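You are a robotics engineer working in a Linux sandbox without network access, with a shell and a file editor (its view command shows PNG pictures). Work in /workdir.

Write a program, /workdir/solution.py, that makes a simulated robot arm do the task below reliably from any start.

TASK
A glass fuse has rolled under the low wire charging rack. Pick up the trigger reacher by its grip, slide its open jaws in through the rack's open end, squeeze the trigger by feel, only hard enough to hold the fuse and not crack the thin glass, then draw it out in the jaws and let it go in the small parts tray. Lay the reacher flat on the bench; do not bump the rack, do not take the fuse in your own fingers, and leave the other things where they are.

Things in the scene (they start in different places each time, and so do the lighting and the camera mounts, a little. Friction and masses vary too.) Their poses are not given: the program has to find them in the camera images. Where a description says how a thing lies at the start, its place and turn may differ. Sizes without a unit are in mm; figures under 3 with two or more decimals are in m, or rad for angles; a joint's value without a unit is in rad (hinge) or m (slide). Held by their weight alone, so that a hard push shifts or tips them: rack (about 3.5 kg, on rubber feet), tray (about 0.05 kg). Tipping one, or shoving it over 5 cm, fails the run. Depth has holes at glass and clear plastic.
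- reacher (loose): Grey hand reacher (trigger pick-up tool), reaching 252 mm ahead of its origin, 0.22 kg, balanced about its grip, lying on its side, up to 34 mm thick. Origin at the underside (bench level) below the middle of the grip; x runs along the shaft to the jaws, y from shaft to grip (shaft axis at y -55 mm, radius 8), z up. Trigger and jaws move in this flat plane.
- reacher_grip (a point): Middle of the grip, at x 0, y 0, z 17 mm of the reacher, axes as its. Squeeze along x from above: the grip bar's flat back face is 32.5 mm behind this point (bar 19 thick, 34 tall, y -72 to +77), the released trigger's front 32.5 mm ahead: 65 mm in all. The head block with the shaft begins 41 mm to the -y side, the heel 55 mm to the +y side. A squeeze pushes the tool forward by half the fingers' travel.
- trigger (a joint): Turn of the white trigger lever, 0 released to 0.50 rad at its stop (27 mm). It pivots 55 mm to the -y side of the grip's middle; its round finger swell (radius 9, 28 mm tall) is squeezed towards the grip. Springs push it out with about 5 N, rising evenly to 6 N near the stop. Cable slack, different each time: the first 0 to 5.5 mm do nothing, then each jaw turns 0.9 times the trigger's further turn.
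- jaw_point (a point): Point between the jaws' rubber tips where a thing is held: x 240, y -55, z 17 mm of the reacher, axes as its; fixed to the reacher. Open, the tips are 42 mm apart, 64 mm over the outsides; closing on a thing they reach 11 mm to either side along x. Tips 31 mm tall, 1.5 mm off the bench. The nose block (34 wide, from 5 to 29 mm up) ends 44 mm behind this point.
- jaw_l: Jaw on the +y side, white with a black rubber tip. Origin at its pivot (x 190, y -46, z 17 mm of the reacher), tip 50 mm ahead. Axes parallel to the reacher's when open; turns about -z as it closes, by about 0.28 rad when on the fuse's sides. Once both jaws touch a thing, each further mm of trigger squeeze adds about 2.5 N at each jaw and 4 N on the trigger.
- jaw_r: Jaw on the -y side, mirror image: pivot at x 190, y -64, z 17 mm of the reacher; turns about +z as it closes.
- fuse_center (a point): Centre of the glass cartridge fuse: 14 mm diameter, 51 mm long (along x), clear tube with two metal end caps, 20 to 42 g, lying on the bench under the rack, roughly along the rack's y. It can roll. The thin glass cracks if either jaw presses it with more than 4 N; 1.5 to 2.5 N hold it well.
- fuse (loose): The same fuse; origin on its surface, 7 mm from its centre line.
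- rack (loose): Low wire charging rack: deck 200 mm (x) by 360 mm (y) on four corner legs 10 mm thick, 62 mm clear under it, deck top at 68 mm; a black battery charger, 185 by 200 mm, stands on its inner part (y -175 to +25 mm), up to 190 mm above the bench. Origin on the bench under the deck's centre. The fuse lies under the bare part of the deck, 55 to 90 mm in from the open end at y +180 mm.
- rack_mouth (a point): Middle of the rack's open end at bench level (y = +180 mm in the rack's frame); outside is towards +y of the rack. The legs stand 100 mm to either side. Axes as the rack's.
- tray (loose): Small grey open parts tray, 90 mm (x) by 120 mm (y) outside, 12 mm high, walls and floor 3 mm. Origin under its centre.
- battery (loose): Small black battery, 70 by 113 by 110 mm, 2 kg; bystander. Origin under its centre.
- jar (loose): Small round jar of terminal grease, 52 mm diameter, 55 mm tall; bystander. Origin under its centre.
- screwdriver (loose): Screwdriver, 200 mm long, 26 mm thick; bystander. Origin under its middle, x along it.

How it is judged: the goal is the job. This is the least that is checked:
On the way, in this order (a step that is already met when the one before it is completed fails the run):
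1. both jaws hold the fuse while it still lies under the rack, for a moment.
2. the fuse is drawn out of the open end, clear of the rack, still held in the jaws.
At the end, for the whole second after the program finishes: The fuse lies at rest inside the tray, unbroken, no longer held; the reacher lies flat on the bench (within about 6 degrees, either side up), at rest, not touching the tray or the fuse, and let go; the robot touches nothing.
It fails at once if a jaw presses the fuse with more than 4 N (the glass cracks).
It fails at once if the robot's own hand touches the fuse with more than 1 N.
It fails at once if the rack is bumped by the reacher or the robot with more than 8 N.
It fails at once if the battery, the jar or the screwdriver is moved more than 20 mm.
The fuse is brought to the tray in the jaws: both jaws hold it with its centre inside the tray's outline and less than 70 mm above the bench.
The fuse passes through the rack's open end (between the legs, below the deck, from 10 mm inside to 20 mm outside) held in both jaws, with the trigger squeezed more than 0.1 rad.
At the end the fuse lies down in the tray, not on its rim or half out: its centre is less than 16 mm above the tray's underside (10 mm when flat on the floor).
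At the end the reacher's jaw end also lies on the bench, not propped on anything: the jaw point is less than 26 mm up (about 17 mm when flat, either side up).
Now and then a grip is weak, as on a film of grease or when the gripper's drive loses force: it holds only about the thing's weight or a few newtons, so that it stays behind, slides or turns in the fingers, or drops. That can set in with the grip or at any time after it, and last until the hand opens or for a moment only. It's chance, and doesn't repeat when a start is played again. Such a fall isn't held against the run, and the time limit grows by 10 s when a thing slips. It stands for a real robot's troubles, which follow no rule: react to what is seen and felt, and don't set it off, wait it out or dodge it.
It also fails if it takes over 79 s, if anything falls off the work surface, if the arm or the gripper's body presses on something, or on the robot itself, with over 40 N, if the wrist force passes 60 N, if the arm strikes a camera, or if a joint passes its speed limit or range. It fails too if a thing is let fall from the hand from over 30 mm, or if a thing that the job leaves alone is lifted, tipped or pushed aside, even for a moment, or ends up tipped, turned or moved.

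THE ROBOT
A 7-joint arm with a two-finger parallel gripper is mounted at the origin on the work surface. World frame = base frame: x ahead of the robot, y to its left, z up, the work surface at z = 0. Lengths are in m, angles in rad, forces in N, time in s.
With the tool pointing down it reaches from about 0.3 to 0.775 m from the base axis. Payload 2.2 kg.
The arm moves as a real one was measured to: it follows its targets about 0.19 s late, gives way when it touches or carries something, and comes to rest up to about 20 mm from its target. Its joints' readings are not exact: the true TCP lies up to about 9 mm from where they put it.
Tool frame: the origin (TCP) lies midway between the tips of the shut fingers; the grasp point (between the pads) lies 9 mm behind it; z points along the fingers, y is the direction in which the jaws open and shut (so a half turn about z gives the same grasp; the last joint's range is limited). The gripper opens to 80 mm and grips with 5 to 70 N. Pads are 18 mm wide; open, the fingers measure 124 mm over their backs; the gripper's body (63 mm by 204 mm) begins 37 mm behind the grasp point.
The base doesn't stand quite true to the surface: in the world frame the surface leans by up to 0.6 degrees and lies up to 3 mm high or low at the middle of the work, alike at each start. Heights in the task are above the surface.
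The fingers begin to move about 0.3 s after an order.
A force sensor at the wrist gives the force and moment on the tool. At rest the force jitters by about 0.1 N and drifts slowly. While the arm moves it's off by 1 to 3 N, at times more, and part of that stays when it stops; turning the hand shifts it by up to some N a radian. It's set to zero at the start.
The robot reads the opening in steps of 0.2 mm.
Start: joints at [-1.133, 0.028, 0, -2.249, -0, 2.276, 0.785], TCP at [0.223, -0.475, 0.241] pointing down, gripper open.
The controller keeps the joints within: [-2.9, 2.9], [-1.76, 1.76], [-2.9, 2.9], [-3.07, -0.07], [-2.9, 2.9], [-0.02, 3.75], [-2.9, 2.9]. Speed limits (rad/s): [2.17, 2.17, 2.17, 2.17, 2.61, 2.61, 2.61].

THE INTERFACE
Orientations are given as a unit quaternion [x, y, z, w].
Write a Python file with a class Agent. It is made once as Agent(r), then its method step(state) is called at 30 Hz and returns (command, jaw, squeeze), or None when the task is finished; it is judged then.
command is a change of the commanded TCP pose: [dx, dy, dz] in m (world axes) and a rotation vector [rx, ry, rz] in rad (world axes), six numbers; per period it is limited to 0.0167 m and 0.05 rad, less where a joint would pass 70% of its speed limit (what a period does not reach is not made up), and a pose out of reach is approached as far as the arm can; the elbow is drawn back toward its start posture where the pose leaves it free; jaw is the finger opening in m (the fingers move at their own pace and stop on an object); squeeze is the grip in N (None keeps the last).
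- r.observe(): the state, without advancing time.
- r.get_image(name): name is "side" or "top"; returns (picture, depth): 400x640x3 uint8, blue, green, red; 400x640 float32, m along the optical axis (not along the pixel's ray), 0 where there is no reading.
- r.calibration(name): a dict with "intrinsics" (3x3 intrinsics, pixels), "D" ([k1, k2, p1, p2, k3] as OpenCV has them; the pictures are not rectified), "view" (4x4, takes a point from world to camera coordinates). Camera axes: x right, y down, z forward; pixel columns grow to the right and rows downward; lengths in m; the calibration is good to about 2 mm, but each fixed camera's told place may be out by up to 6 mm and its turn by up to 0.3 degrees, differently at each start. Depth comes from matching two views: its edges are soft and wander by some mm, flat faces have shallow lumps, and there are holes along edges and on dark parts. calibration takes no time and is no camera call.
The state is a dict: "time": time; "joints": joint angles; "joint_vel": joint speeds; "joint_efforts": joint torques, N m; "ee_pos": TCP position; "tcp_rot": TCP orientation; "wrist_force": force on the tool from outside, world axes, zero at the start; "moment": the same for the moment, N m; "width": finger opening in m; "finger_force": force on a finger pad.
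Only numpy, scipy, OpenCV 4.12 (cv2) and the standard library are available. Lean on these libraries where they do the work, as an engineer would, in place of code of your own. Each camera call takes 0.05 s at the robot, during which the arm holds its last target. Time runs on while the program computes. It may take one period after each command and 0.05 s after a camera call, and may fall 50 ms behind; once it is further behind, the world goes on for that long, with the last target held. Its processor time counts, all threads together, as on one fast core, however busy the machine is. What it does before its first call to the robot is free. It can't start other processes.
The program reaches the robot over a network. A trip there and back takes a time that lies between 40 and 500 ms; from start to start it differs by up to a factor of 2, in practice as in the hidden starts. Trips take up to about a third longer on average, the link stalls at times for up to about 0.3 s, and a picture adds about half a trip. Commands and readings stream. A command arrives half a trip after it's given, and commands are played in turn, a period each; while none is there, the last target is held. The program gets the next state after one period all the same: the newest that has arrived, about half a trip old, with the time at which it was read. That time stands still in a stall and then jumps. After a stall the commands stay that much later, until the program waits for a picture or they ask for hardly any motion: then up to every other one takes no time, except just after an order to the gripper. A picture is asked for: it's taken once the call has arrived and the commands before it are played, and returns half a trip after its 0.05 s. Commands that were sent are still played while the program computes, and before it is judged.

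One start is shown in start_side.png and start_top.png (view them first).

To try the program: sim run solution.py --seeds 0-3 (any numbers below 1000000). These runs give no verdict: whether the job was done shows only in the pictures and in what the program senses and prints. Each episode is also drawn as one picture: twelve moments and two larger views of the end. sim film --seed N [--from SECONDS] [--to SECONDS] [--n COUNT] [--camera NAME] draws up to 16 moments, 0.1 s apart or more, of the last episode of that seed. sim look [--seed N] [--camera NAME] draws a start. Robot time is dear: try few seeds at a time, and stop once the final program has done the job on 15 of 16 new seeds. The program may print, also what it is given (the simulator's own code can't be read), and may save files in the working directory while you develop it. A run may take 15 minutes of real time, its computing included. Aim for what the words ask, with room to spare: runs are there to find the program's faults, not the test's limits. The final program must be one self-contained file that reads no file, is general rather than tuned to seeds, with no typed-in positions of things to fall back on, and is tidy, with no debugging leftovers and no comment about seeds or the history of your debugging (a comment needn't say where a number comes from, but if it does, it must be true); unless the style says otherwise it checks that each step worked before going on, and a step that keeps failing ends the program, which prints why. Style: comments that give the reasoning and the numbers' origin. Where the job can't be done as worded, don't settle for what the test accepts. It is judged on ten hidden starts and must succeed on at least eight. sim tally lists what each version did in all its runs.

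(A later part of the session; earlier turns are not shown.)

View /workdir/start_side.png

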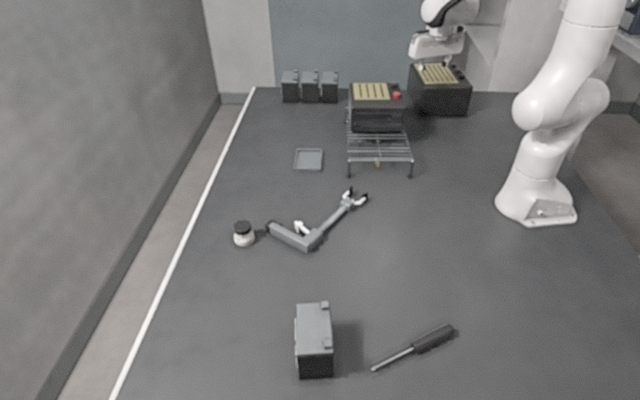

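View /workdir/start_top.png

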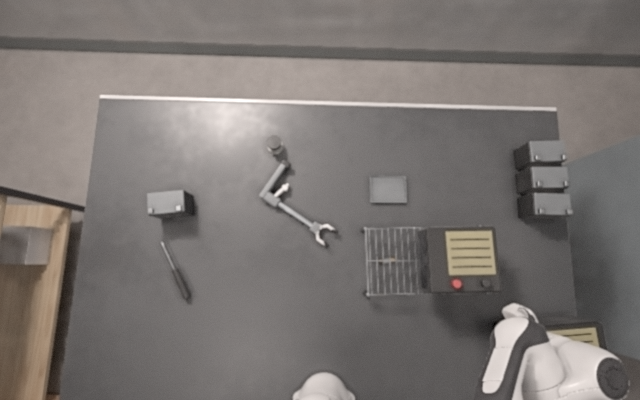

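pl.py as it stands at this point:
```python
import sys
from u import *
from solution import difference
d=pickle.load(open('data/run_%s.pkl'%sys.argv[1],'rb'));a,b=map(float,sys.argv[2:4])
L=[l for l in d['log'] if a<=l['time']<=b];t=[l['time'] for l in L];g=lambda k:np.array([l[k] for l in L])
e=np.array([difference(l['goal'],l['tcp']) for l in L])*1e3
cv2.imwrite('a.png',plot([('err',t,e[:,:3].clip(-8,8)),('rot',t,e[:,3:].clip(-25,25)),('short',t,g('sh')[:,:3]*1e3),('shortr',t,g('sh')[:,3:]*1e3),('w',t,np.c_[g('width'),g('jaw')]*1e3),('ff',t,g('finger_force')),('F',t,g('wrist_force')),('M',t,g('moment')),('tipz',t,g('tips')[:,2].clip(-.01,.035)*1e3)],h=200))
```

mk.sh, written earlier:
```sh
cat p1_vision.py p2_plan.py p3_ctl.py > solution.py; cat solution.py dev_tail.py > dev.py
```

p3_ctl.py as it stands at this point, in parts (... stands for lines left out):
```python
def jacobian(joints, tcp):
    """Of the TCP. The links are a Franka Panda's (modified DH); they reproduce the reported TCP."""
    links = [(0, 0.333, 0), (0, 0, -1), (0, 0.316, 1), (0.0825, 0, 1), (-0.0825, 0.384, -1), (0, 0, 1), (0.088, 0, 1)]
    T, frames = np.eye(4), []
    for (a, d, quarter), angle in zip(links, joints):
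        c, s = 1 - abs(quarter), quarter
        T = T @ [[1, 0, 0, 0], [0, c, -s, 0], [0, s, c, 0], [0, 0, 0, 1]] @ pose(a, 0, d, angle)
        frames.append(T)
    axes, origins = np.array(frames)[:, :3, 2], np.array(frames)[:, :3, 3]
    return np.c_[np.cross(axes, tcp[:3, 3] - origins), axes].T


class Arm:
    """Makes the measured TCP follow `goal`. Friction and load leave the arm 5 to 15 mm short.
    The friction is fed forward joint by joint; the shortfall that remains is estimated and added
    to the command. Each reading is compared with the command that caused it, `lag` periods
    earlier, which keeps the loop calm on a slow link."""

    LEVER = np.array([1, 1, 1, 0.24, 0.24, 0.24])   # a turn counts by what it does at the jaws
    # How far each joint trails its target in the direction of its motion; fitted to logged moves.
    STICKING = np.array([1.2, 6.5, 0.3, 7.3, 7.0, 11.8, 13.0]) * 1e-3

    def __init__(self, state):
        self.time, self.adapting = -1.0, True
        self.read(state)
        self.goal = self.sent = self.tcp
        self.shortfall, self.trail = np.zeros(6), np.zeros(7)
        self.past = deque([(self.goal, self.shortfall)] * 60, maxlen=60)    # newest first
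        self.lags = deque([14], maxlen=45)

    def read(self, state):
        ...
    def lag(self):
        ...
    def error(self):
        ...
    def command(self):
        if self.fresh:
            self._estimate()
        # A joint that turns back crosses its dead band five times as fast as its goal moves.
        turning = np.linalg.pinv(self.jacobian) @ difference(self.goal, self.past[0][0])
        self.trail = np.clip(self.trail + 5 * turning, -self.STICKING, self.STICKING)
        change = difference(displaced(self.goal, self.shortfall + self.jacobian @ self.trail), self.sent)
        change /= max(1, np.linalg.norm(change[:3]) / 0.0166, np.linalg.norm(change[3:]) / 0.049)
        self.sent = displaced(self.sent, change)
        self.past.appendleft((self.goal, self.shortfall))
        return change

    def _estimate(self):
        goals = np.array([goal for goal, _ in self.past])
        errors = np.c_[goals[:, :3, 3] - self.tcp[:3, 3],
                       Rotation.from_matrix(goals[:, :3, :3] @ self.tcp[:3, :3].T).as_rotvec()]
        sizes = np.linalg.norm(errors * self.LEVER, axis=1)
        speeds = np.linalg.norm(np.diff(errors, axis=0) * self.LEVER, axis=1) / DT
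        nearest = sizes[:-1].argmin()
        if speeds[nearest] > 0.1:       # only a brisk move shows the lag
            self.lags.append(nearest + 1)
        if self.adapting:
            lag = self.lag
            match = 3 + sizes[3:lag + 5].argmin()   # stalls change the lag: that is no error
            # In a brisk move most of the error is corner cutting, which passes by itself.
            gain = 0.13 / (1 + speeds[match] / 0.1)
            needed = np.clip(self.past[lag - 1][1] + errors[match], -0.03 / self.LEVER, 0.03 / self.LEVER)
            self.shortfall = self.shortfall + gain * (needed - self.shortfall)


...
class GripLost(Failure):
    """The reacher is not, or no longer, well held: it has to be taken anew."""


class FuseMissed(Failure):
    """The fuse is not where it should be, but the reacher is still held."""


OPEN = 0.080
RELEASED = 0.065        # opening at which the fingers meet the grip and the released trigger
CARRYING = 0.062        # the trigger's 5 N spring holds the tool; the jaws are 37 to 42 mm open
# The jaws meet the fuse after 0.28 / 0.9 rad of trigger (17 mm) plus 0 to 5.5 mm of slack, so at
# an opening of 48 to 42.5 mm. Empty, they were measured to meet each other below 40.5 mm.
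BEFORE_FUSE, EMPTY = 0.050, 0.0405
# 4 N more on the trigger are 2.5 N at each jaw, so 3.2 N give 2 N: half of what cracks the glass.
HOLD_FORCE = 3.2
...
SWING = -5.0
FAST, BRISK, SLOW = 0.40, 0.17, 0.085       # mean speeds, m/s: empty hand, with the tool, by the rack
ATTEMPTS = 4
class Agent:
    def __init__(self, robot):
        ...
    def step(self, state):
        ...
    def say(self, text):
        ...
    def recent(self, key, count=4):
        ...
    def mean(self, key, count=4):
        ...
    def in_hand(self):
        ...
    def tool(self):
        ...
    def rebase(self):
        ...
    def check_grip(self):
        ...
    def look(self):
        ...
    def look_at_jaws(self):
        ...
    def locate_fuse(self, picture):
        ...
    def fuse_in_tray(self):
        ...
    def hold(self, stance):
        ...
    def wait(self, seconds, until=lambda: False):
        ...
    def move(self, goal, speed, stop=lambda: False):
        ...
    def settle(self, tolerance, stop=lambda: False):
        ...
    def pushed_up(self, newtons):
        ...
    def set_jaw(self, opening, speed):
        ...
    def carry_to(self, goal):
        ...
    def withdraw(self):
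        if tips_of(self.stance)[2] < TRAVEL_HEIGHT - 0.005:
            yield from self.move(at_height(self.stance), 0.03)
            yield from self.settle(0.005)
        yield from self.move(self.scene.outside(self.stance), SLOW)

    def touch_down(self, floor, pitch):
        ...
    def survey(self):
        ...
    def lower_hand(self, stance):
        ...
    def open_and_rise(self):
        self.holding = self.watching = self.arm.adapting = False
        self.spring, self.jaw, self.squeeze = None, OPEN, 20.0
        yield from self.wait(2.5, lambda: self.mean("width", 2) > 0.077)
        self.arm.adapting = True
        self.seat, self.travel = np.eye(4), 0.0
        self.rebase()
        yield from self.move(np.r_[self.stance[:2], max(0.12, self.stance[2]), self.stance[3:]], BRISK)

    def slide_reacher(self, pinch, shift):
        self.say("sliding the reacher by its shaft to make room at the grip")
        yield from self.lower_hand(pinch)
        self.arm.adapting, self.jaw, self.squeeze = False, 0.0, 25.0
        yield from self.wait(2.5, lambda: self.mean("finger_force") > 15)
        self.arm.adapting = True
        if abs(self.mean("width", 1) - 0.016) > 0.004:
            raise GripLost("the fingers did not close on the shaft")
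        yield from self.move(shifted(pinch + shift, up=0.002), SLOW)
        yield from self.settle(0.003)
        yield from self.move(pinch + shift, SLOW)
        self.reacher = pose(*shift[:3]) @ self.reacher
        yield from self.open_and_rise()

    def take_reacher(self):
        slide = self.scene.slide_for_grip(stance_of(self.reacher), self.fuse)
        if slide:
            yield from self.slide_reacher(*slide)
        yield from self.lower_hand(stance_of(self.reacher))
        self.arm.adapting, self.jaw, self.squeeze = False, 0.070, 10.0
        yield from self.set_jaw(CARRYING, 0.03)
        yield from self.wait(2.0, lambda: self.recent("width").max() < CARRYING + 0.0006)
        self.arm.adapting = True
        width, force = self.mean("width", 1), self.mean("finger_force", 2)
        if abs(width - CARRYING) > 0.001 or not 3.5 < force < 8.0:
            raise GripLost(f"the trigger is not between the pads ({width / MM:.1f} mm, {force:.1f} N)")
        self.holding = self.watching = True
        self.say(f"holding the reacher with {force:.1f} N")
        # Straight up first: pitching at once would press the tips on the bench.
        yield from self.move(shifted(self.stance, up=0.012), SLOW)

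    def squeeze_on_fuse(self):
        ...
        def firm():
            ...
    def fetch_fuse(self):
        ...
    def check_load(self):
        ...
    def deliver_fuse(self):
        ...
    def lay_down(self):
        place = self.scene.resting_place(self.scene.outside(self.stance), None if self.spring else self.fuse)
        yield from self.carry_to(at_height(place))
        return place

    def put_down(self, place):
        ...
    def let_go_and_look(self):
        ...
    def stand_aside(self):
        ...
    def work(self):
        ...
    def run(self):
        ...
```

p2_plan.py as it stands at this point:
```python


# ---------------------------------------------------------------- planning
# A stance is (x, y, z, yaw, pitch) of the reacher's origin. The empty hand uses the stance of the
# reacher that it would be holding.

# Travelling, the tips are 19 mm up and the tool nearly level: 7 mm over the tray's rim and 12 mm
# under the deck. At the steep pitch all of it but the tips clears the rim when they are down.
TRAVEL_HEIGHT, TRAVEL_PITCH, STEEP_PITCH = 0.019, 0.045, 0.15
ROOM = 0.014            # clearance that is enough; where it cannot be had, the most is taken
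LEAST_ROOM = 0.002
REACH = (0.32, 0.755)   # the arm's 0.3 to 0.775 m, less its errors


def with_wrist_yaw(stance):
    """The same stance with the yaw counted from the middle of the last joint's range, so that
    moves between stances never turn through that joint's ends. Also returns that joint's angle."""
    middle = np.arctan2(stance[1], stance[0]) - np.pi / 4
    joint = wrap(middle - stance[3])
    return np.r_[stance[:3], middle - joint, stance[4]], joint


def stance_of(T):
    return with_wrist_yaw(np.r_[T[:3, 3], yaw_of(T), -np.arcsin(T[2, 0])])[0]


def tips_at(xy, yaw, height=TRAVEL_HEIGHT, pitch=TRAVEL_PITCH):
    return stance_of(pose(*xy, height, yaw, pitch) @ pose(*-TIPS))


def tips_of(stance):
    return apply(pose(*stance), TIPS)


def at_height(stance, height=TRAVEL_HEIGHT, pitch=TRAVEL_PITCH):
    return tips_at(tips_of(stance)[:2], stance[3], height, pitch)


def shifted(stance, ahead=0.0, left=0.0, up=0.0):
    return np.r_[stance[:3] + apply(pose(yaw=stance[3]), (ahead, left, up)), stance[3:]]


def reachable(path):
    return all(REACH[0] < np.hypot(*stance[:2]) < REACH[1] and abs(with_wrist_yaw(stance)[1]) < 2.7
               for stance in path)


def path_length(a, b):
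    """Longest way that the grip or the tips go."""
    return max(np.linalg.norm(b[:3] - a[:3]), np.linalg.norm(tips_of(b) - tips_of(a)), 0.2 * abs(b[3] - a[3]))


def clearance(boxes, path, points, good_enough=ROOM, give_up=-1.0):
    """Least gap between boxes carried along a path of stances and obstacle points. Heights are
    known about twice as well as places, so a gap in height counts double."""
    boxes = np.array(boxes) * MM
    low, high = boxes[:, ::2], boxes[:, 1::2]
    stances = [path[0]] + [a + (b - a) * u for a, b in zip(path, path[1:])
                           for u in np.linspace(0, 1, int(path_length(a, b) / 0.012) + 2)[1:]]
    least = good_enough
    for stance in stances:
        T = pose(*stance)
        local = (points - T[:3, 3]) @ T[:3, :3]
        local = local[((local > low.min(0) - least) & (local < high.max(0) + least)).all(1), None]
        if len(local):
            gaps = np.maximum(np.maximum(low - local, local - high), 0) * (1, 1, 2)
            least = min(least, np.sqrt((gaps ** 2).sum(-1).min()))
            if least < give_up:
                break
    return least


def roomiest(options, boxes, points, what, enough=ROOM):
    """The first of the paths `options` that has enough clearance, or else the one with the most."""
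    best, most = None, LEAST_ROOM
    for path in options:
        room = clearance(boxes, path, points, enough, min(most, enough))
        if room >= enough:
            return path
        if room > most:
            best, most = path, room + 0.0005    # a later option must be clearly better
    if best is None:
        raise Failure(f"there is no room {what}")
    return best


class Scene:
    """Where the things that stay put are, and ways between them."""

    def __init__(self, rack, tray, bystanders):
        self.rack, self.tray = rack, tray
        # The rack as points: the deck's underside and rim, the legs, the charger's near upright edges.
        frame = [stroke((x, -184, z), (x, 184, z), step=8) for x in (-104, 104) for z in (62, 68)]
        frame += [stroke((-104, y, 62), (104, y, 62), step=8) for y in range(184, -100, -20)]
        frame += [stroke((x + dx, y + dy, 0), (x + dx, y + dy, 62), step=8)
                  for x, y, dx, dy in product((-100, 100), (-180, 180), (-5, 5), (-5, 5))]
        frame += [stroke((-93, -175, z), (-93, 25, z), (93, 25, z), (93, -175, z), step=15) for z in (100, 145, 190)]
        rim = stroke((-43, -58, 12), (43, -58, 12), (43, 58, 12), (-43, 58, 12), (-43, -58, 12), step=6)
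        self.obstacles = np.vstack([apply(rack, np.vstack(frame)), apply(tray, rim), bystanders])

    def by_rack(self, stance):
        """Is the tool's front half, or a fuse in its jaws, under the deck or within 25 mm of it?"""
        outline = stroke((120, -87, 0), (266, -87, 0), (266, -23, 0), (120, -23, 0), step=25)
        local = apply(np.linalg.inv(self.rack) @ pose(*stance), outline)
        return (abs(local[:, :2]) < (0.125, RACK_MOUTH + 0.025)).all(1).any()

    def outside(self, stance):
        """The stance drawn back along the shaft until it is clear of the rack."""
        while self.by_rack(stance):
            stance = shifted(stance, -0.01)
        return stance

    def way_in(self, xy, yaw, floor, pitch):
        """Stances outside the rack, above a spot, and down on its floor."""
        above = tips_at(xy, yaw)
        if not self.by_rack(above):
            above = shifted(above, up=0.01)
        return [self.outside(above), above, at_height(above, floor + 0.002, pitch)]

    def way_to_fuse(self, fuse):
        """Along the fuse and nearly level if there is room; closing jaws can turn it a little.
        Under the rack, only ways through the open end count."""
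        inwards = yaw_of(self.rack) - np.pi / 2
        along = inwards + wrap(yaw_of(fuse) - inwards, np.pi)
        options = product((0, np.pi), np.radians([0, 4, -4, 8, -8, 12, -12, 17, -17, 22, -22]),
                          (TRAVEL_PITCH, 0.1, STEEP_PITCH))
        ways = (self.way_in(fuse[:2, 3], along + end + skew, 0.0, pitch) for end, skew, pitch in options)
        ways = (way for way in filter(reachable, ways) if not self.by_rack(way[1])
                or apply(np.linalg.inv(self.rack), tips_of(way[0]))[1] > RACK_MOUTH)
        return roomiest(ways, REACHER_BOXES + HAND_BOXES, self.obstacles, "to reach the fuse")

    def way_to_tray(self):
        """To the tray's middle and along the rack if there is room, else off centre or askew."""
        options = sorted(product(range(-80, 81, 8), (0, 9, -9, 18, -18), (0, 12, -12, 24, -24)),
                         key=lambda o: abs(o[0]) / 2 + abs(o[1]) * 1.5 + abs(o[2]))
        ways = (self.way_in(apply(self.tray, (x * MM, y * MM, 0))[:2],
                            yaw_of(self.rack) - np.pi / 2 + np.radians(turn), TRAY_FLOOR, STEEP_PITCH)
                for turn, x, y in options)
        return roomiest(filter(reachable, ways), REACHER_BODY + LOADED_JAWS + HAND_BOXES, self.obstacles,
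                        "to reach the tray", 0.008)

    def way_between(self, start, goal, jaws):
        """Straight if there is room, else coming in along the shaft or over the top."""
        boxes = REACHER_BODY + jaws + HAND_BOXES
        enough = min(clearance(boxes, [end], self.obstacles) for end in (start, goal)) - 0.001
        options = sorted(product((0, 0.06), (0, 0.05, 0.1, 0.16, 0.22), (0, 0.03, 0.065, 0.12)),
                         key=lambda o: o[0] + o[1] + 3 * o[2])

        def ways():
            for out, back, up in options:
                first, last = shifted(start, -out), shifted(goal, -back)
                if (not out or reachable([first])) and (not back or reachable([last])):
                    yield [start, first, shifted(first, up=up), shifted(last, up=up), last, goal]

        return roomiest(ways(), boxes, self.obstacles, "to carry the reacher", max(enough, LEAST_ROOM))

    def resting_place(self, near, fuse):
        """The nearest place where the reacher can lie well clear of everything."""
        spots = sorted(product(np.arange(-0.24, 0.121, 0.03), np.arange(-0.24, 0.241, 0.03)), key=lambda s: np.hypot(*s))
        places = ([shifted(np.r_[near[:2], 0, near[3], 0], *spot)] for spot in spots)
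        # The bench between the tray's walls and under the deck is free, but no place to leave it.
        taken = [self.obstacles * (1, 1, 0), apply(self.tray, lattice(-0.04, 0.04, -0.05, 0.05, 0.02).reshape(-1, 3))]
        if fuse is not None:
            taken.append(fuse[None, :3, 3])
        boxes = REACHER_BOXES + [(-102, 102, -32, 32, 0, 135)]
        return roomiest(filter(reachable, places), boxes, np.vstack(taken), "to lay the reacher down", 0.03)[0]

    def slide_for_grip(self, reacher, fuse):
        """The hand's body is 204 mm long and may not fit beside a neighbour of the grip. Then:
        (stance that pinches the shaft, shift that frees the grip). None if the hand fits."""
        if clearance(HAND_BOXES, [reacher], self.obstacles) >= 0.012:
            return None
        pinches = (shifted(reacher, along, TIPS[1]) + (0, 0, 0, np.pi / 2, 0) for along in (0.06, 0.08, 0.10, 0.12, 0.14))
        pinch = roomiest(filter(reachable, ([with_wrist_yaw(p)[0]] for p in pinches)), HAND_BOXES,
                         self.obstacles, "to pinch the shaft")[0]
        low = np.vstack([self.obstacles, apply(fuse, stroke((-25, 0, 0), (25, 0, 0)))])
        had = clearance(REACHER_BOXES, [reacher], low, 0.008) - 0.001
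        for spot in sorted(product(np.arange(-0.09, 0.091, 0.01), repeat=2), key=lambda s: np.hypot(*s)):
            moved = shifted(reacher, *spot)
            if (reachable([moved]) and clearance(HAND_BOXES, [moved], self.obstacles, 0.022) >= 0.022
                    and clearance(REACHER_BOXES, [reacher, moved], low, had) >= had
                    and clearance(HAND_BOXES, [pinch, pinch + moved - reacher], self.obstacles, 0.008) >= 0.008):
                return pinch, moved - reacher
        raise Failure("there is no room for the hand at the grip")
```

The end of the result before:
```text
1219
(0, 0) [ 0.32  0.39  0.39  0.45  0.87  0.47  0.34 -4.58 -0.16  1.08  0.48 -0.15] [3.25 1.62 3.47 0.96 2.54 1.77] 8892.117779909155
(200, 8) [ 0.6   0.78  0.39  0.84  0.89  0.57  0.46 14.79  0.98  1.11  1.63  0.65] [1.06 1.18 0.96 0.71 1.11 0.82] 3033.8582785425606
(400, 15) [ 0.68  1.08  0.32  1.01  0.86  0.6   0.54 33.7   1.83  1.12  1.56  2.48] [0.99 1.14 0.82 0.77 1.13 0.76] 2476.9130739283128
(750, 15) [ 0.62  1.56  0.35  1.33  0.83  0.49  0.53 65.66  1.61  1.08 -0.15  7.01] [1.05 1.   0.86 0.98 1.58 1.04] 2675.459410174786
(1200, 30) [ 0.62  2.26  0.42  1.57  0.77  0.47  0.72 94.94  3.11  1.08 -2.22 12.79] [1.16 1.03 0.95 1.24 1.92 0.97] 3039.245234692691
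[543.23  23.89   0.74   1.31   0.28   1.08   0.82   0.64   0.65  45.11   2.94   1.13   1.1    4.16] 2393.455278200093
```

```bash
cd /workdir; python3 - <<'E'
s=open('p3_ctl.py').read()
a=s.index('    """Makes the measured TCP');b=s.index('    def __init__(self, state)')
s=s[:a]+'''    """Makes the measured TCP follow `goal`. The arm acts as a spring between its target and its
    joints, so friction and load leave it 5 to 15 mm short. What a model of that explains is fed
    forward; the shortfall that remains is estimated and added as well. Each reading is compared
    with the command that caused it, `lag` periods earlier, which keeps the loop calm on a slow link."""

    LEVER = np.array([1, 1, 1, 0.24, 0.24, 0.24])   # a turn counts by what it does at the jaws
    # Springs and dampers at the TCP and in the joints. The stiffnesses were assumed, the damping's
    # scale and the friction (N m) fitted to logged moves; the model explained those to about 1 mm.
    TCP_SPRING, JOINT_SPRING = np.repeat([400, 15], 3), np.array([40, 30, 50, 25, 35, 25, 10])
    TCP_DAMPER, JOINT_DAMPER = np.repeat([34, 1.8], 3), 1.1 * np.array([4, 6, 5, 5, 3, 2, 1])
    FRICTION = np.array([0.68, 1.08, 0.32, 1.0, 0.86, 0.6, 0.54])

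'''+s[b:]
s=s.replace("        self.shortfall, self.trail = np.zeros(6), np.zeros(7)\n","""        self.shortfall, self.load = np.zeros(6), 0.0        # load: weight in the hand, N
        self.sliding, self.speed = np.zeros(7), np.zeros(7)
""")
a=s.index('        # A joint that turns back');b=s.index('        change /= max')
s=s[:a]+'''        change = difference(displaced(self.goal, self.shortfall + self._lead()), self.sent)
'''+s[b:]
s=s.replace('''    def _estimate(self):''','''    def _lead(self):
        """How far the target has to be ahead of the goal to overcome friction, damping and load."""
        J = self.jacobian
        turning = np.linalg.pinv(J) @ difference(self.goal, self.past[0][0])
        self.sliding = np.clip(self.sliding + turning / 0.002, -1, 1)       # friction's direction
        self.speed += 0.5 * (turning / DT - self.speed)
        spring = J.T * self.TCP_SPRING @ J + np.diag(self.JOINT_SPRING)
        damper = J.T * self.TCP_DAMPER @ J + np.diag(self.JOINT_DAMPER)
        # Too much friction would overshoot, so a little is left. So is 0.1 s of the damping's
        # delay, which is alike in all joints and so keeps the TCP on its path.
        torque = 0.85 * self.FRICTION * self.sliding + (damper - 0.1 * spring) @ self.speed + self.load * J[2]
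        return J @ np.linalg.solve(spring, torque)

    def _estimate(self):''')
s=s.replace('''        self.holding = self.watching = True
''','''        self.holding, self.watching, self.arm.load = True, True, REACHER_WEIGHT
''').replace('''        self.arm.adapting = True
        self.seat, self.travel =''','''        self.arm.adapting, self.arm.load = True, 0.0
        self.seat, self.travel =''').replace("OPEN = 0.080\n","REACHER_WEIGHT = 2.2\nOPEN = 0.080\n")
s=s.replace("yield from self.move(shifted(self.stance, up=0.012), SLOW)","yield from self.move(shifted(self.stance, up=0.012), SLOW)")
s=s.replace("yield from self.carry_to(at_height(place))","yield from self.carry_to(at_height(place, OPEN_HEIGHT))")
s=s.replace('''            yield from self.move(at_height(self.stance), 0.03)
            yield from self.settle(0.005)''','''            height = TRAVEL_HEIGHT if self.scene.by_rack(at_height(self.stance)) else OPEN_HEIGHT
            yield from self.move(at_height(self.stance, height), 0.035)
            yield from self.settle(0.006)''')
open('p3_ctl.py','w').write(s)
s=open('p2_plan.py').read()
s=s.replace("ROOM = 0.014 ","OPEN_HEIGHT = 0.030     # away from the rack, where moves are brisker and so less exact\nROOM = 0.014 ")
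s=s.replace("            above = shifted(above, up=0.01)\n","            above = at_height(above, OPEN_HEIGHT)\n")
s=s.replace("(0, 0.03, 0.065, 0.12)),","(0, 0.02, 0.055, 0.11)),")
s=s.replace('''                    yield [start, first, shifted(first, up=up), shifted(last, up=up), last, goal]
''','''                    over = [at_height(end, OPEN_HEIGHT + up) for end in (first, last)]
                    yield [start, first, *over, last, goal]
''')
open('p2_plan.py','w').write(s)
E
sh mk.sh; python3 tp.py 2>&1| cut -c1-170 | egrep '^(6|7|13|18|19|29) |no room'; sim run dev.py --seeds 4-7
```

```text
6 f 13.6 1.8 True 1840 slide None out 30 fuse 13 4 tray 10 -93 [0. 0.] len 154 52 131 [0.   0.14 0.   0.   0.   0.01] 0.02
7 f 22.1 3.1 True 1913 slide None out 13 fuse 18 0 tray 9 -75 [ 9. -0.] len 78 228 329 [0.   0.   0.   0.01 0.01 0.04] 0.02
13 f 10.5 2.4 True 1906 slide [-0.   -0.04] out 24 fuse 14 -22 tray 8 -61 [9. 0.] len 109 109 22 [0.01 0.08 0.   0.09 0.   0.  ] 0.02
18 f 14.5 2.3 True 1978 slide None out 23 fuse 20 0 tray 8 -60 [9. 0.] len 68 289 131 [0.   0.   0.   0.28 0.   0.01] 0.02
19 f 15.3 1.6 True 1840 slide None out 30 fuse 20 0 tray 9 -64 [9. 0.] len 66 156 22 [0.   0.   0.   0.14 0.   0.  ] 0.02
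29 f 20.9 2.4 True 1830 slide None out 29 fuse 18 4 tray 10 -88 [ 0. -0.] len 233 143 131 [0.   0.02 0.   0.   0.   0.01] 0.02
seed 4: ran (72.1 s, 0.82 s of it while the program computed)
  peaks (forces smoothed over 0.04 s; joint_speed as a share of its limit): {'wrist_N': 3.01, 'joint_speed': 0.65}
  printed:
    log 72144648
     10.5 s  holding the reacher with 5.9 N
     14.7 s  jaws seen -4 mm ahead, -13 mm left, 1 mm up, contrast 0.82 off [-7.  -0.9  0. ]
     17.4 s  touched 12.3 mm above the expected height; M 0.062 ff -0.02 err [-1.  1. -0.  2.  2. -1.]
     21.3 s  trouble: the jaws closed on nothing (39.4 mm, 9.0 N)
     25.4 s  jaws seen 2 mm ahead, -2 mm left, 13 mm up, contrast 0.81 off [ -3.   -0.  -12.3]
     25.4 s  trouble: the reacher has moved in the fingers
     28.9 s  landed at -11.8
     41.3 s  holding the reacher with 5.9 N
     44.5 s  jaws seen -1 mm ahead, -7 mm left, 0 mm up, contrast 0.85 off [ -2.7  -0.  -12.3]
     49.8 s  touched 1.6 mm above the expected height; M 0.018 ff 0.06 err [ 1. -0. -3. -3. -7. -0.]
     52.7 s  holding the fuse at 46.2 mm with about 1.9 N a jaw
     56.0 s  jaws seen -1 mm ahead, -0 mm left, 1 mm up, contrast 0.83 off [ -3.2   0.2 -13.9]
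     56.0 s  fuse in jaws [1.1 1.1 5.5] 24.8
     58.5 s  jaws seen -3 mm ahead, -3 mm left, -4 mm up, contrast 0.80 off [ -1.6  -1.9 -13.9]
     58.5 s  fuse in jaws [-0.9  1.8  5.5] 22.8
     61.8 s  touched 3.9 mm above the expected height; M 0.055 ff 0.00 err [ 3. -1. -3. -1. -8. -2.]
     64.5 s  let the fuse go
     68.2 s  landed at -7.6
     70.1 s  done
    lag 10
seed 5: ran (71.45 s, 1.3 s of it while the program computed)
  peaks (forces smoothed over 0.04 s; joint_speed as a share of its limit): {'wrist_N': 3.04, 'joint_speed': 0.53}
  printed:
    log 39997056
     10.1 s  holding the reacher with 5.1 N
     13.6 s  jaws seen -5 mm ahead, -11 mm left, -4 mm up, contrast 0.72 off [-4.  -1.1  0. ]
     16.5 s  touched 13.7 mm above the expected height; M 0.053 ff -0.02 err [-1.  1. -1.  6. -1.  1.]
     20.7 s  trouble: the jaws closed on nothing (38.8 mm, 8.9 N)
     24.7 s  jaws seen 2 mm ahead, 0 mm left, 13 mm up, contrast 0.63 off [  0.7   0.4 -13.7]
     24.7 s  trouble: the reacher has moved in the fingers
     28.6 s  landed at -12.3
     40.7 s  holding the reacher with 5.1 N
     44.3 s  jaws seen -3 mm ahead, -9 mm left, -2 mm up, contrast 0.79 off [  0.3   0.3 -13.7]
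     48.9 s  touched 3.7 mm above the expected height; M 0.051 ff -0.00 err [ 1. -0. -2. -0. -2.  0.]
     52.2 s  holding the fuse at 43.5 mm with about 1.9 N a jaw
     55.6 s  jaws seen 2 mm ahead, -3 mm left, 1 mm up, contrast 0.77 off [  2.4   1.2 -17.4]
     55.6 s  fuse in jaws [-0.4  1.7  5.5] 15.9
     57.0 s  jaws seen -1 mm ahead, -1 mm left, -0 mm up, contrast 0.72 off [  2.5   1.8 -17.4]
     57.0 s  fuse in jaws [1.  1.9 5.5] 13.7
     61.3 s  touched -1.8 mm above the expected height; M 0.050 ff 0.01 err [ 1.  0. -3.  1. -0.  0.]
     64.1 s  let the fuse go
     67.6 s  landed at -5.5
     69.5 s  done
    lag 10
seed 6: ran (43.79 s, 0.57 s of it while the program computed)
  peaks (forces smoothed over 0.04 s; joint_speed as a share of its limit): {'wrist_N': 3.37, 'joint_speed': 0.51}
  printed:
    log 67621934
      9.7 s  holding the reacher with 6.0 N
     14.6 s  jaws seen -2 mm ahead, -12 mm left, -4 mm up, contrast 0.84 off [-4.9 -1.5  0. ]
     20.0 s  touched 0.9 mm above the expected height; M 0.053 ff -0.05 err [ 0. -0. -3. -2. -0. -1.]
     22.7 s  holding the fuse at 47.7 mm with about 1.9 N a jaw
     26.2 s  jaws seen -3 mm ahead, -5 mm left, -4 mm up, contrast 0.86 off [-5.1 -0.8 -0.9]
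     26.2 s  fuse in jaws [5.6 0.5 5.5] 11.5
     29.0 s  jaws seen -0 mm ahead, 2 mm left, -6 mm up, contrast 0.75 off [-4.5 -2.  -0.9]
     29.0 s  fuse in jaws [3.4 0.1 5.5] 14.2
     31.9 s  touched 5.5 mm above the expected height; M 0.051 ff -0.00 err [  3.  -0.  -3.  -1. -10.  -2.]
     34.5 s  let the fuse go
     40.0 s  landed at -6.4
     42.0 s  done
    lag 13
seed 7: ran (52.98 s, 0.61 s of it while the program computed)
  peaks (forces smoothed over 0.04 s; joint_speed as a share of its limit): {'wrist_N': 3.09, 'joint_speed': 0.54}
  printed:
    log 28080366
      0.9 s  sliding the reacher by its shaft to make room at the grip
     22.2 s  holding the reacher with 4.7 N
     25.9 s  jaws seen -2 mm ahead, -8 mm left, -5 mm up, contrast 0.89 off [-3.8 -1.6  0. ]
     30.5 s  touched 2.1 mm above the expected height; M 0.046 ff 0.06 err [-0. -1. -3.  1.  1. -4.]
     33.8 s  holding the fuse at 43.8 mm with about 1.9 N a jaw
     37.3 s  jaws seen 2 mm ahead, -1 mm left, -1 mm up, contrast 0.89 off [-3.8 -1.1 -2.1]
     37.3 s  fuse in jaws [-2.7 -0.1  5.5] 25.5
     39.7 s  jaws seen -3 mm ahead, 0 mm left, -4 mm up, contrast 0.75 off [-4.1 -0.7 -2.1]
     39.7 s  fuse in jaws [-1.1  1.8  5.5] 20.8
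     42.7 s  touched 4.5 mm above the expected height; M 0.050 ff -0.00 err [-2. -0. -2.  1.  1. -0.]
     45.5 s  let the fuse go
     49.3 s  landed at -5.9
     51.2 s  done
    lag 10
seed 4 drawn, picture: /workdir/pics/film_46_4.png
seed 5 drawn, picture: /workdir/pics/film_46_5.png
seed 6 drawn, picture: /workdir/pics/film_46_6.png
seed 7 drawn, picture: /workdir/pics/film_46_7.png
4 run
```

```bash
cd /workdir; python3 pl.py 72144648 0 22; cp a.png b.png; python3 pl.py 28080366 0 52
```

View /workdir/b.png

View /workdir/a.png

View /workdir/pics/film_46_7.png

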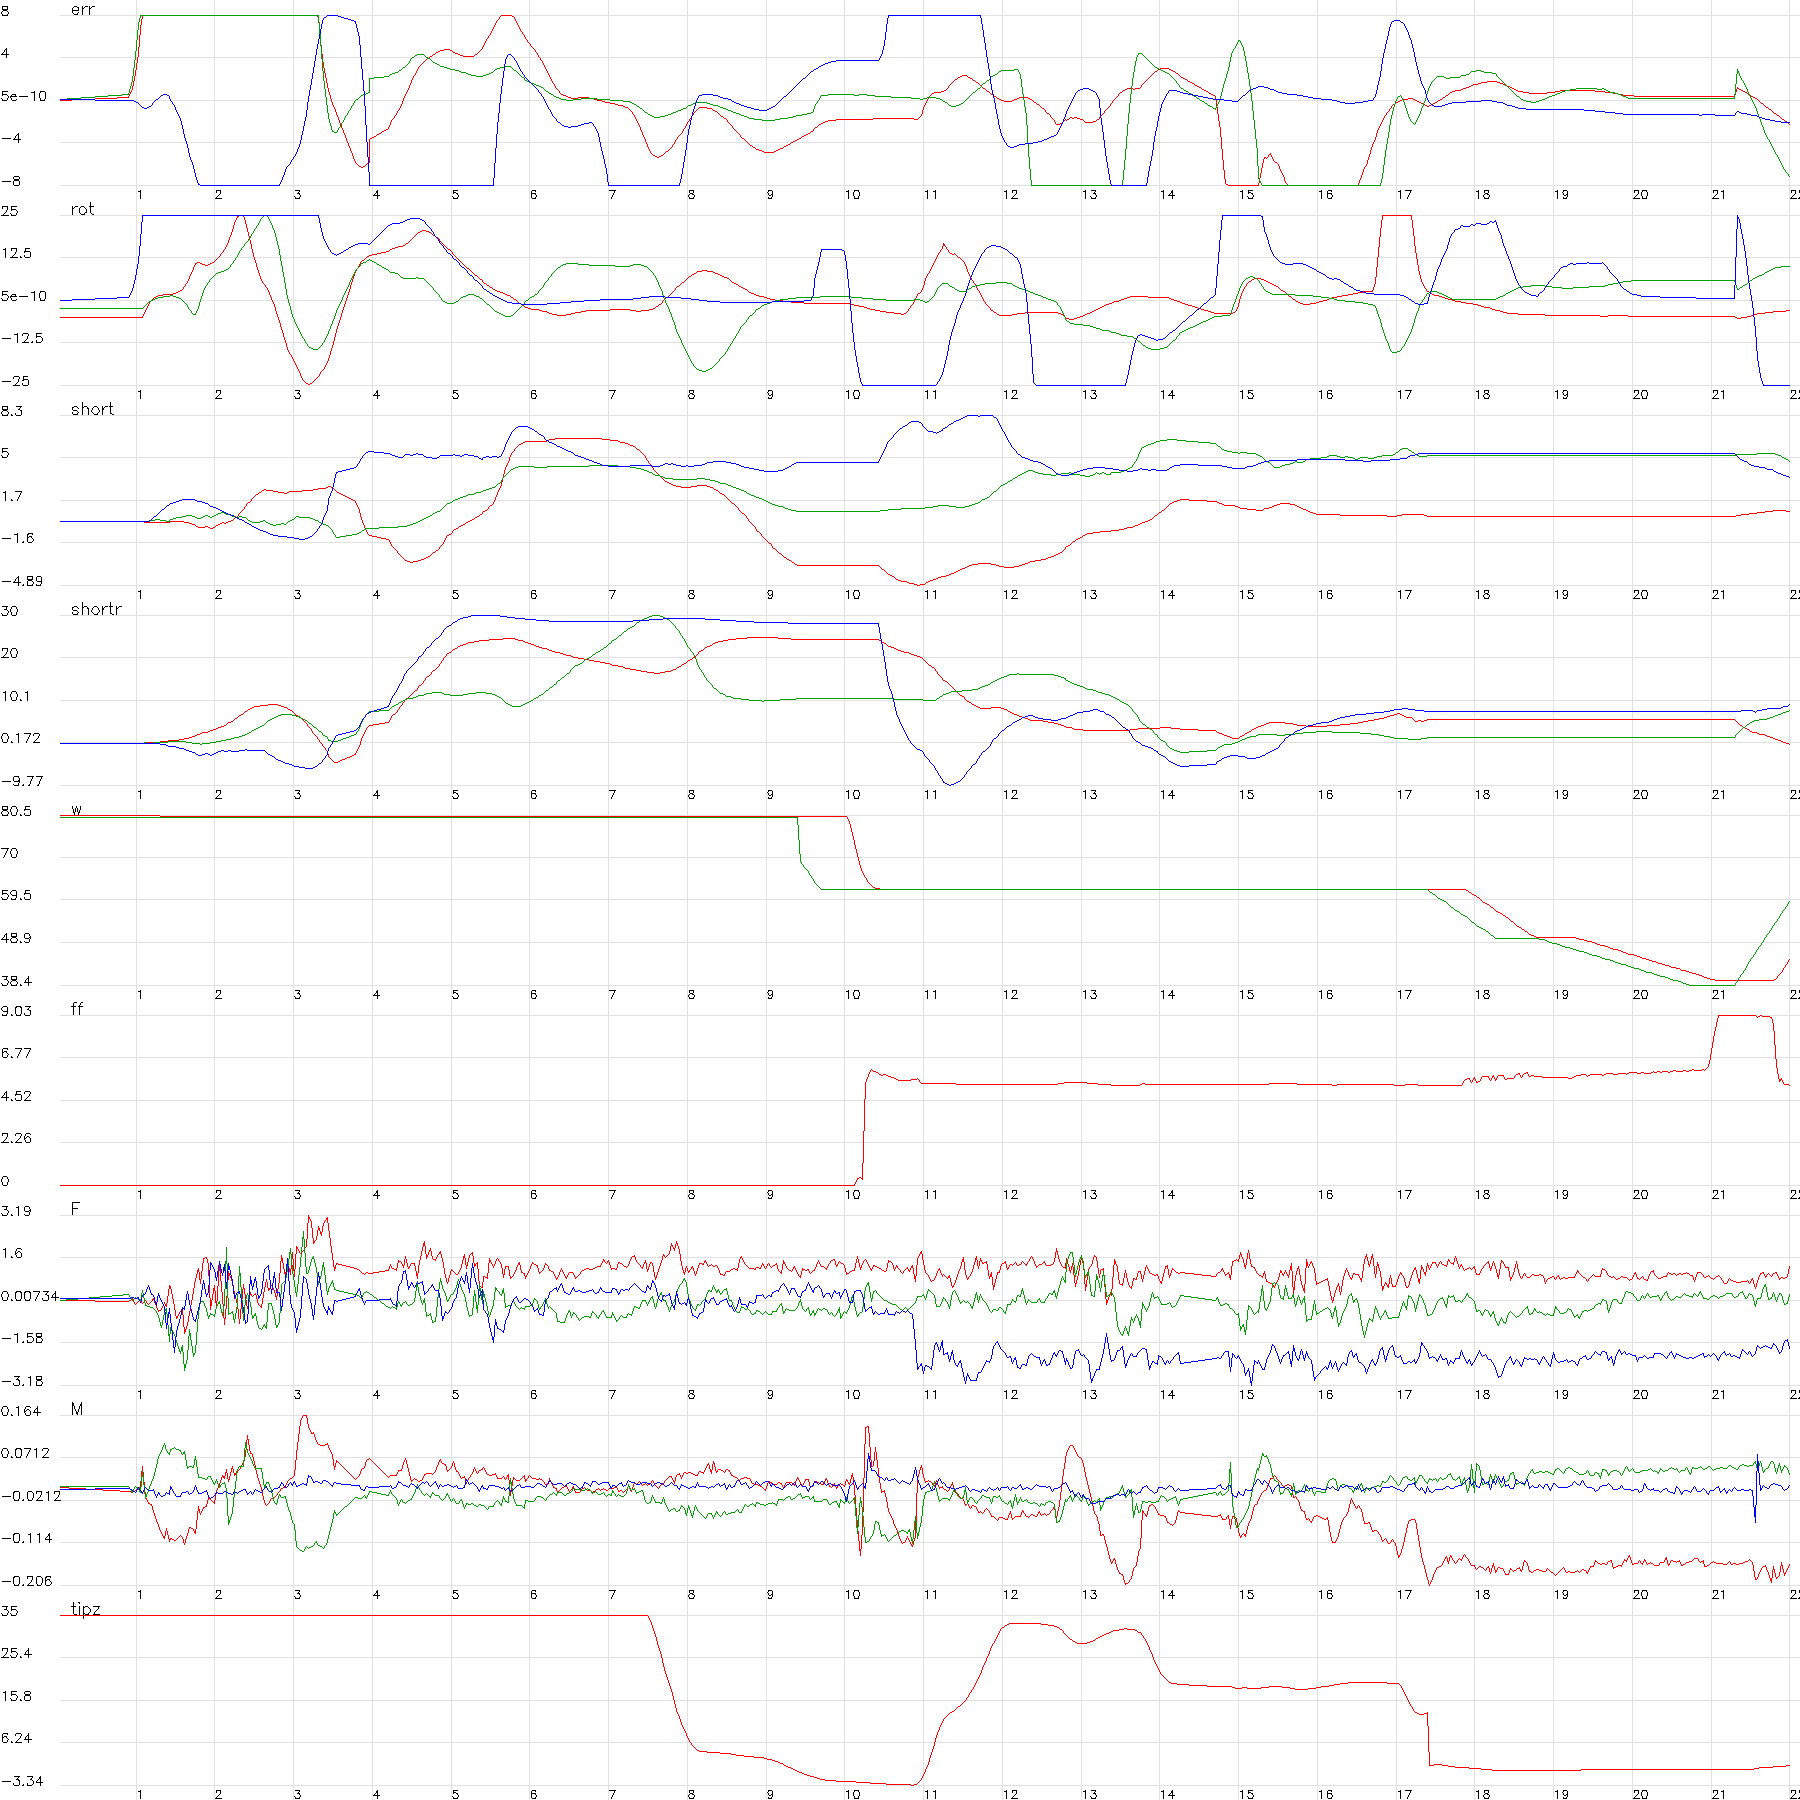

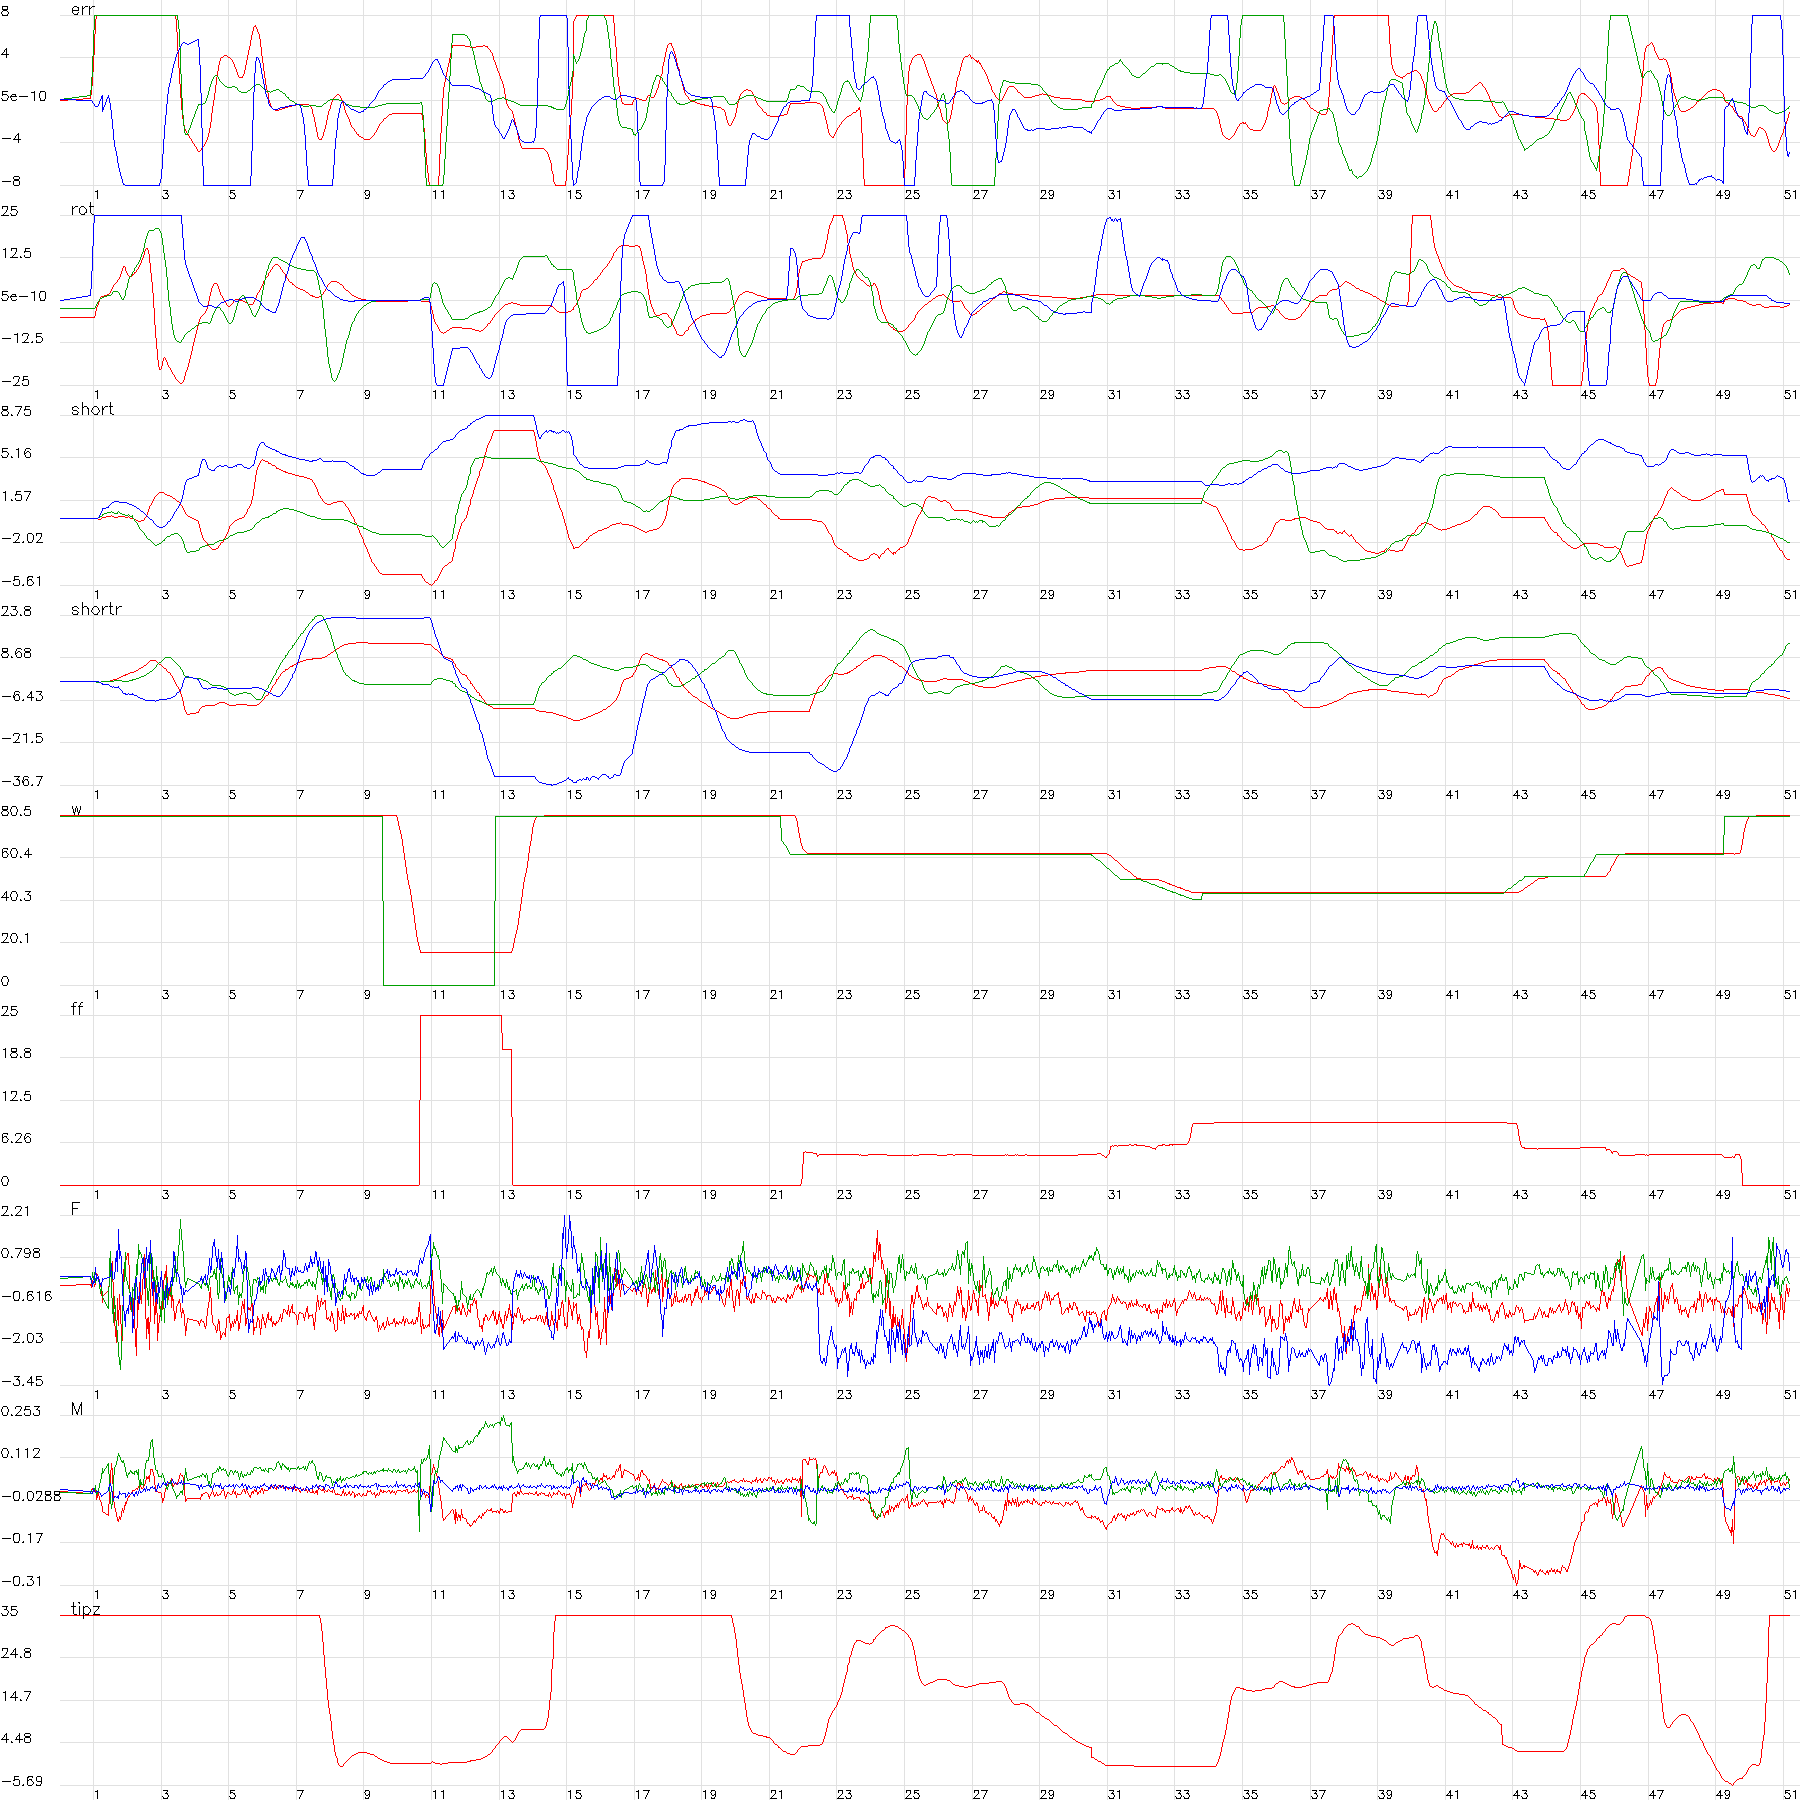

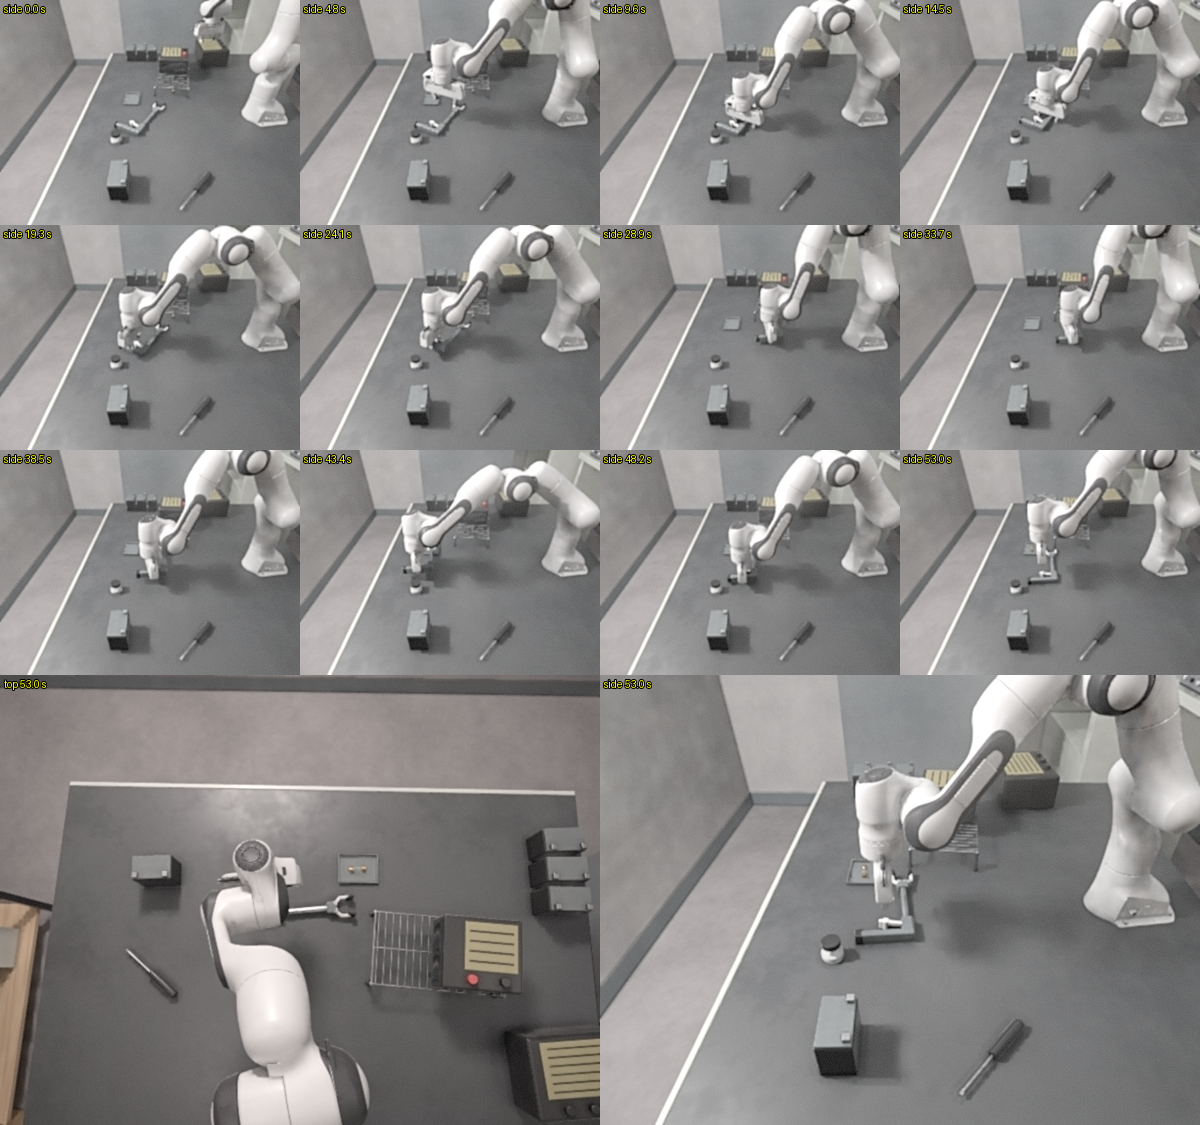

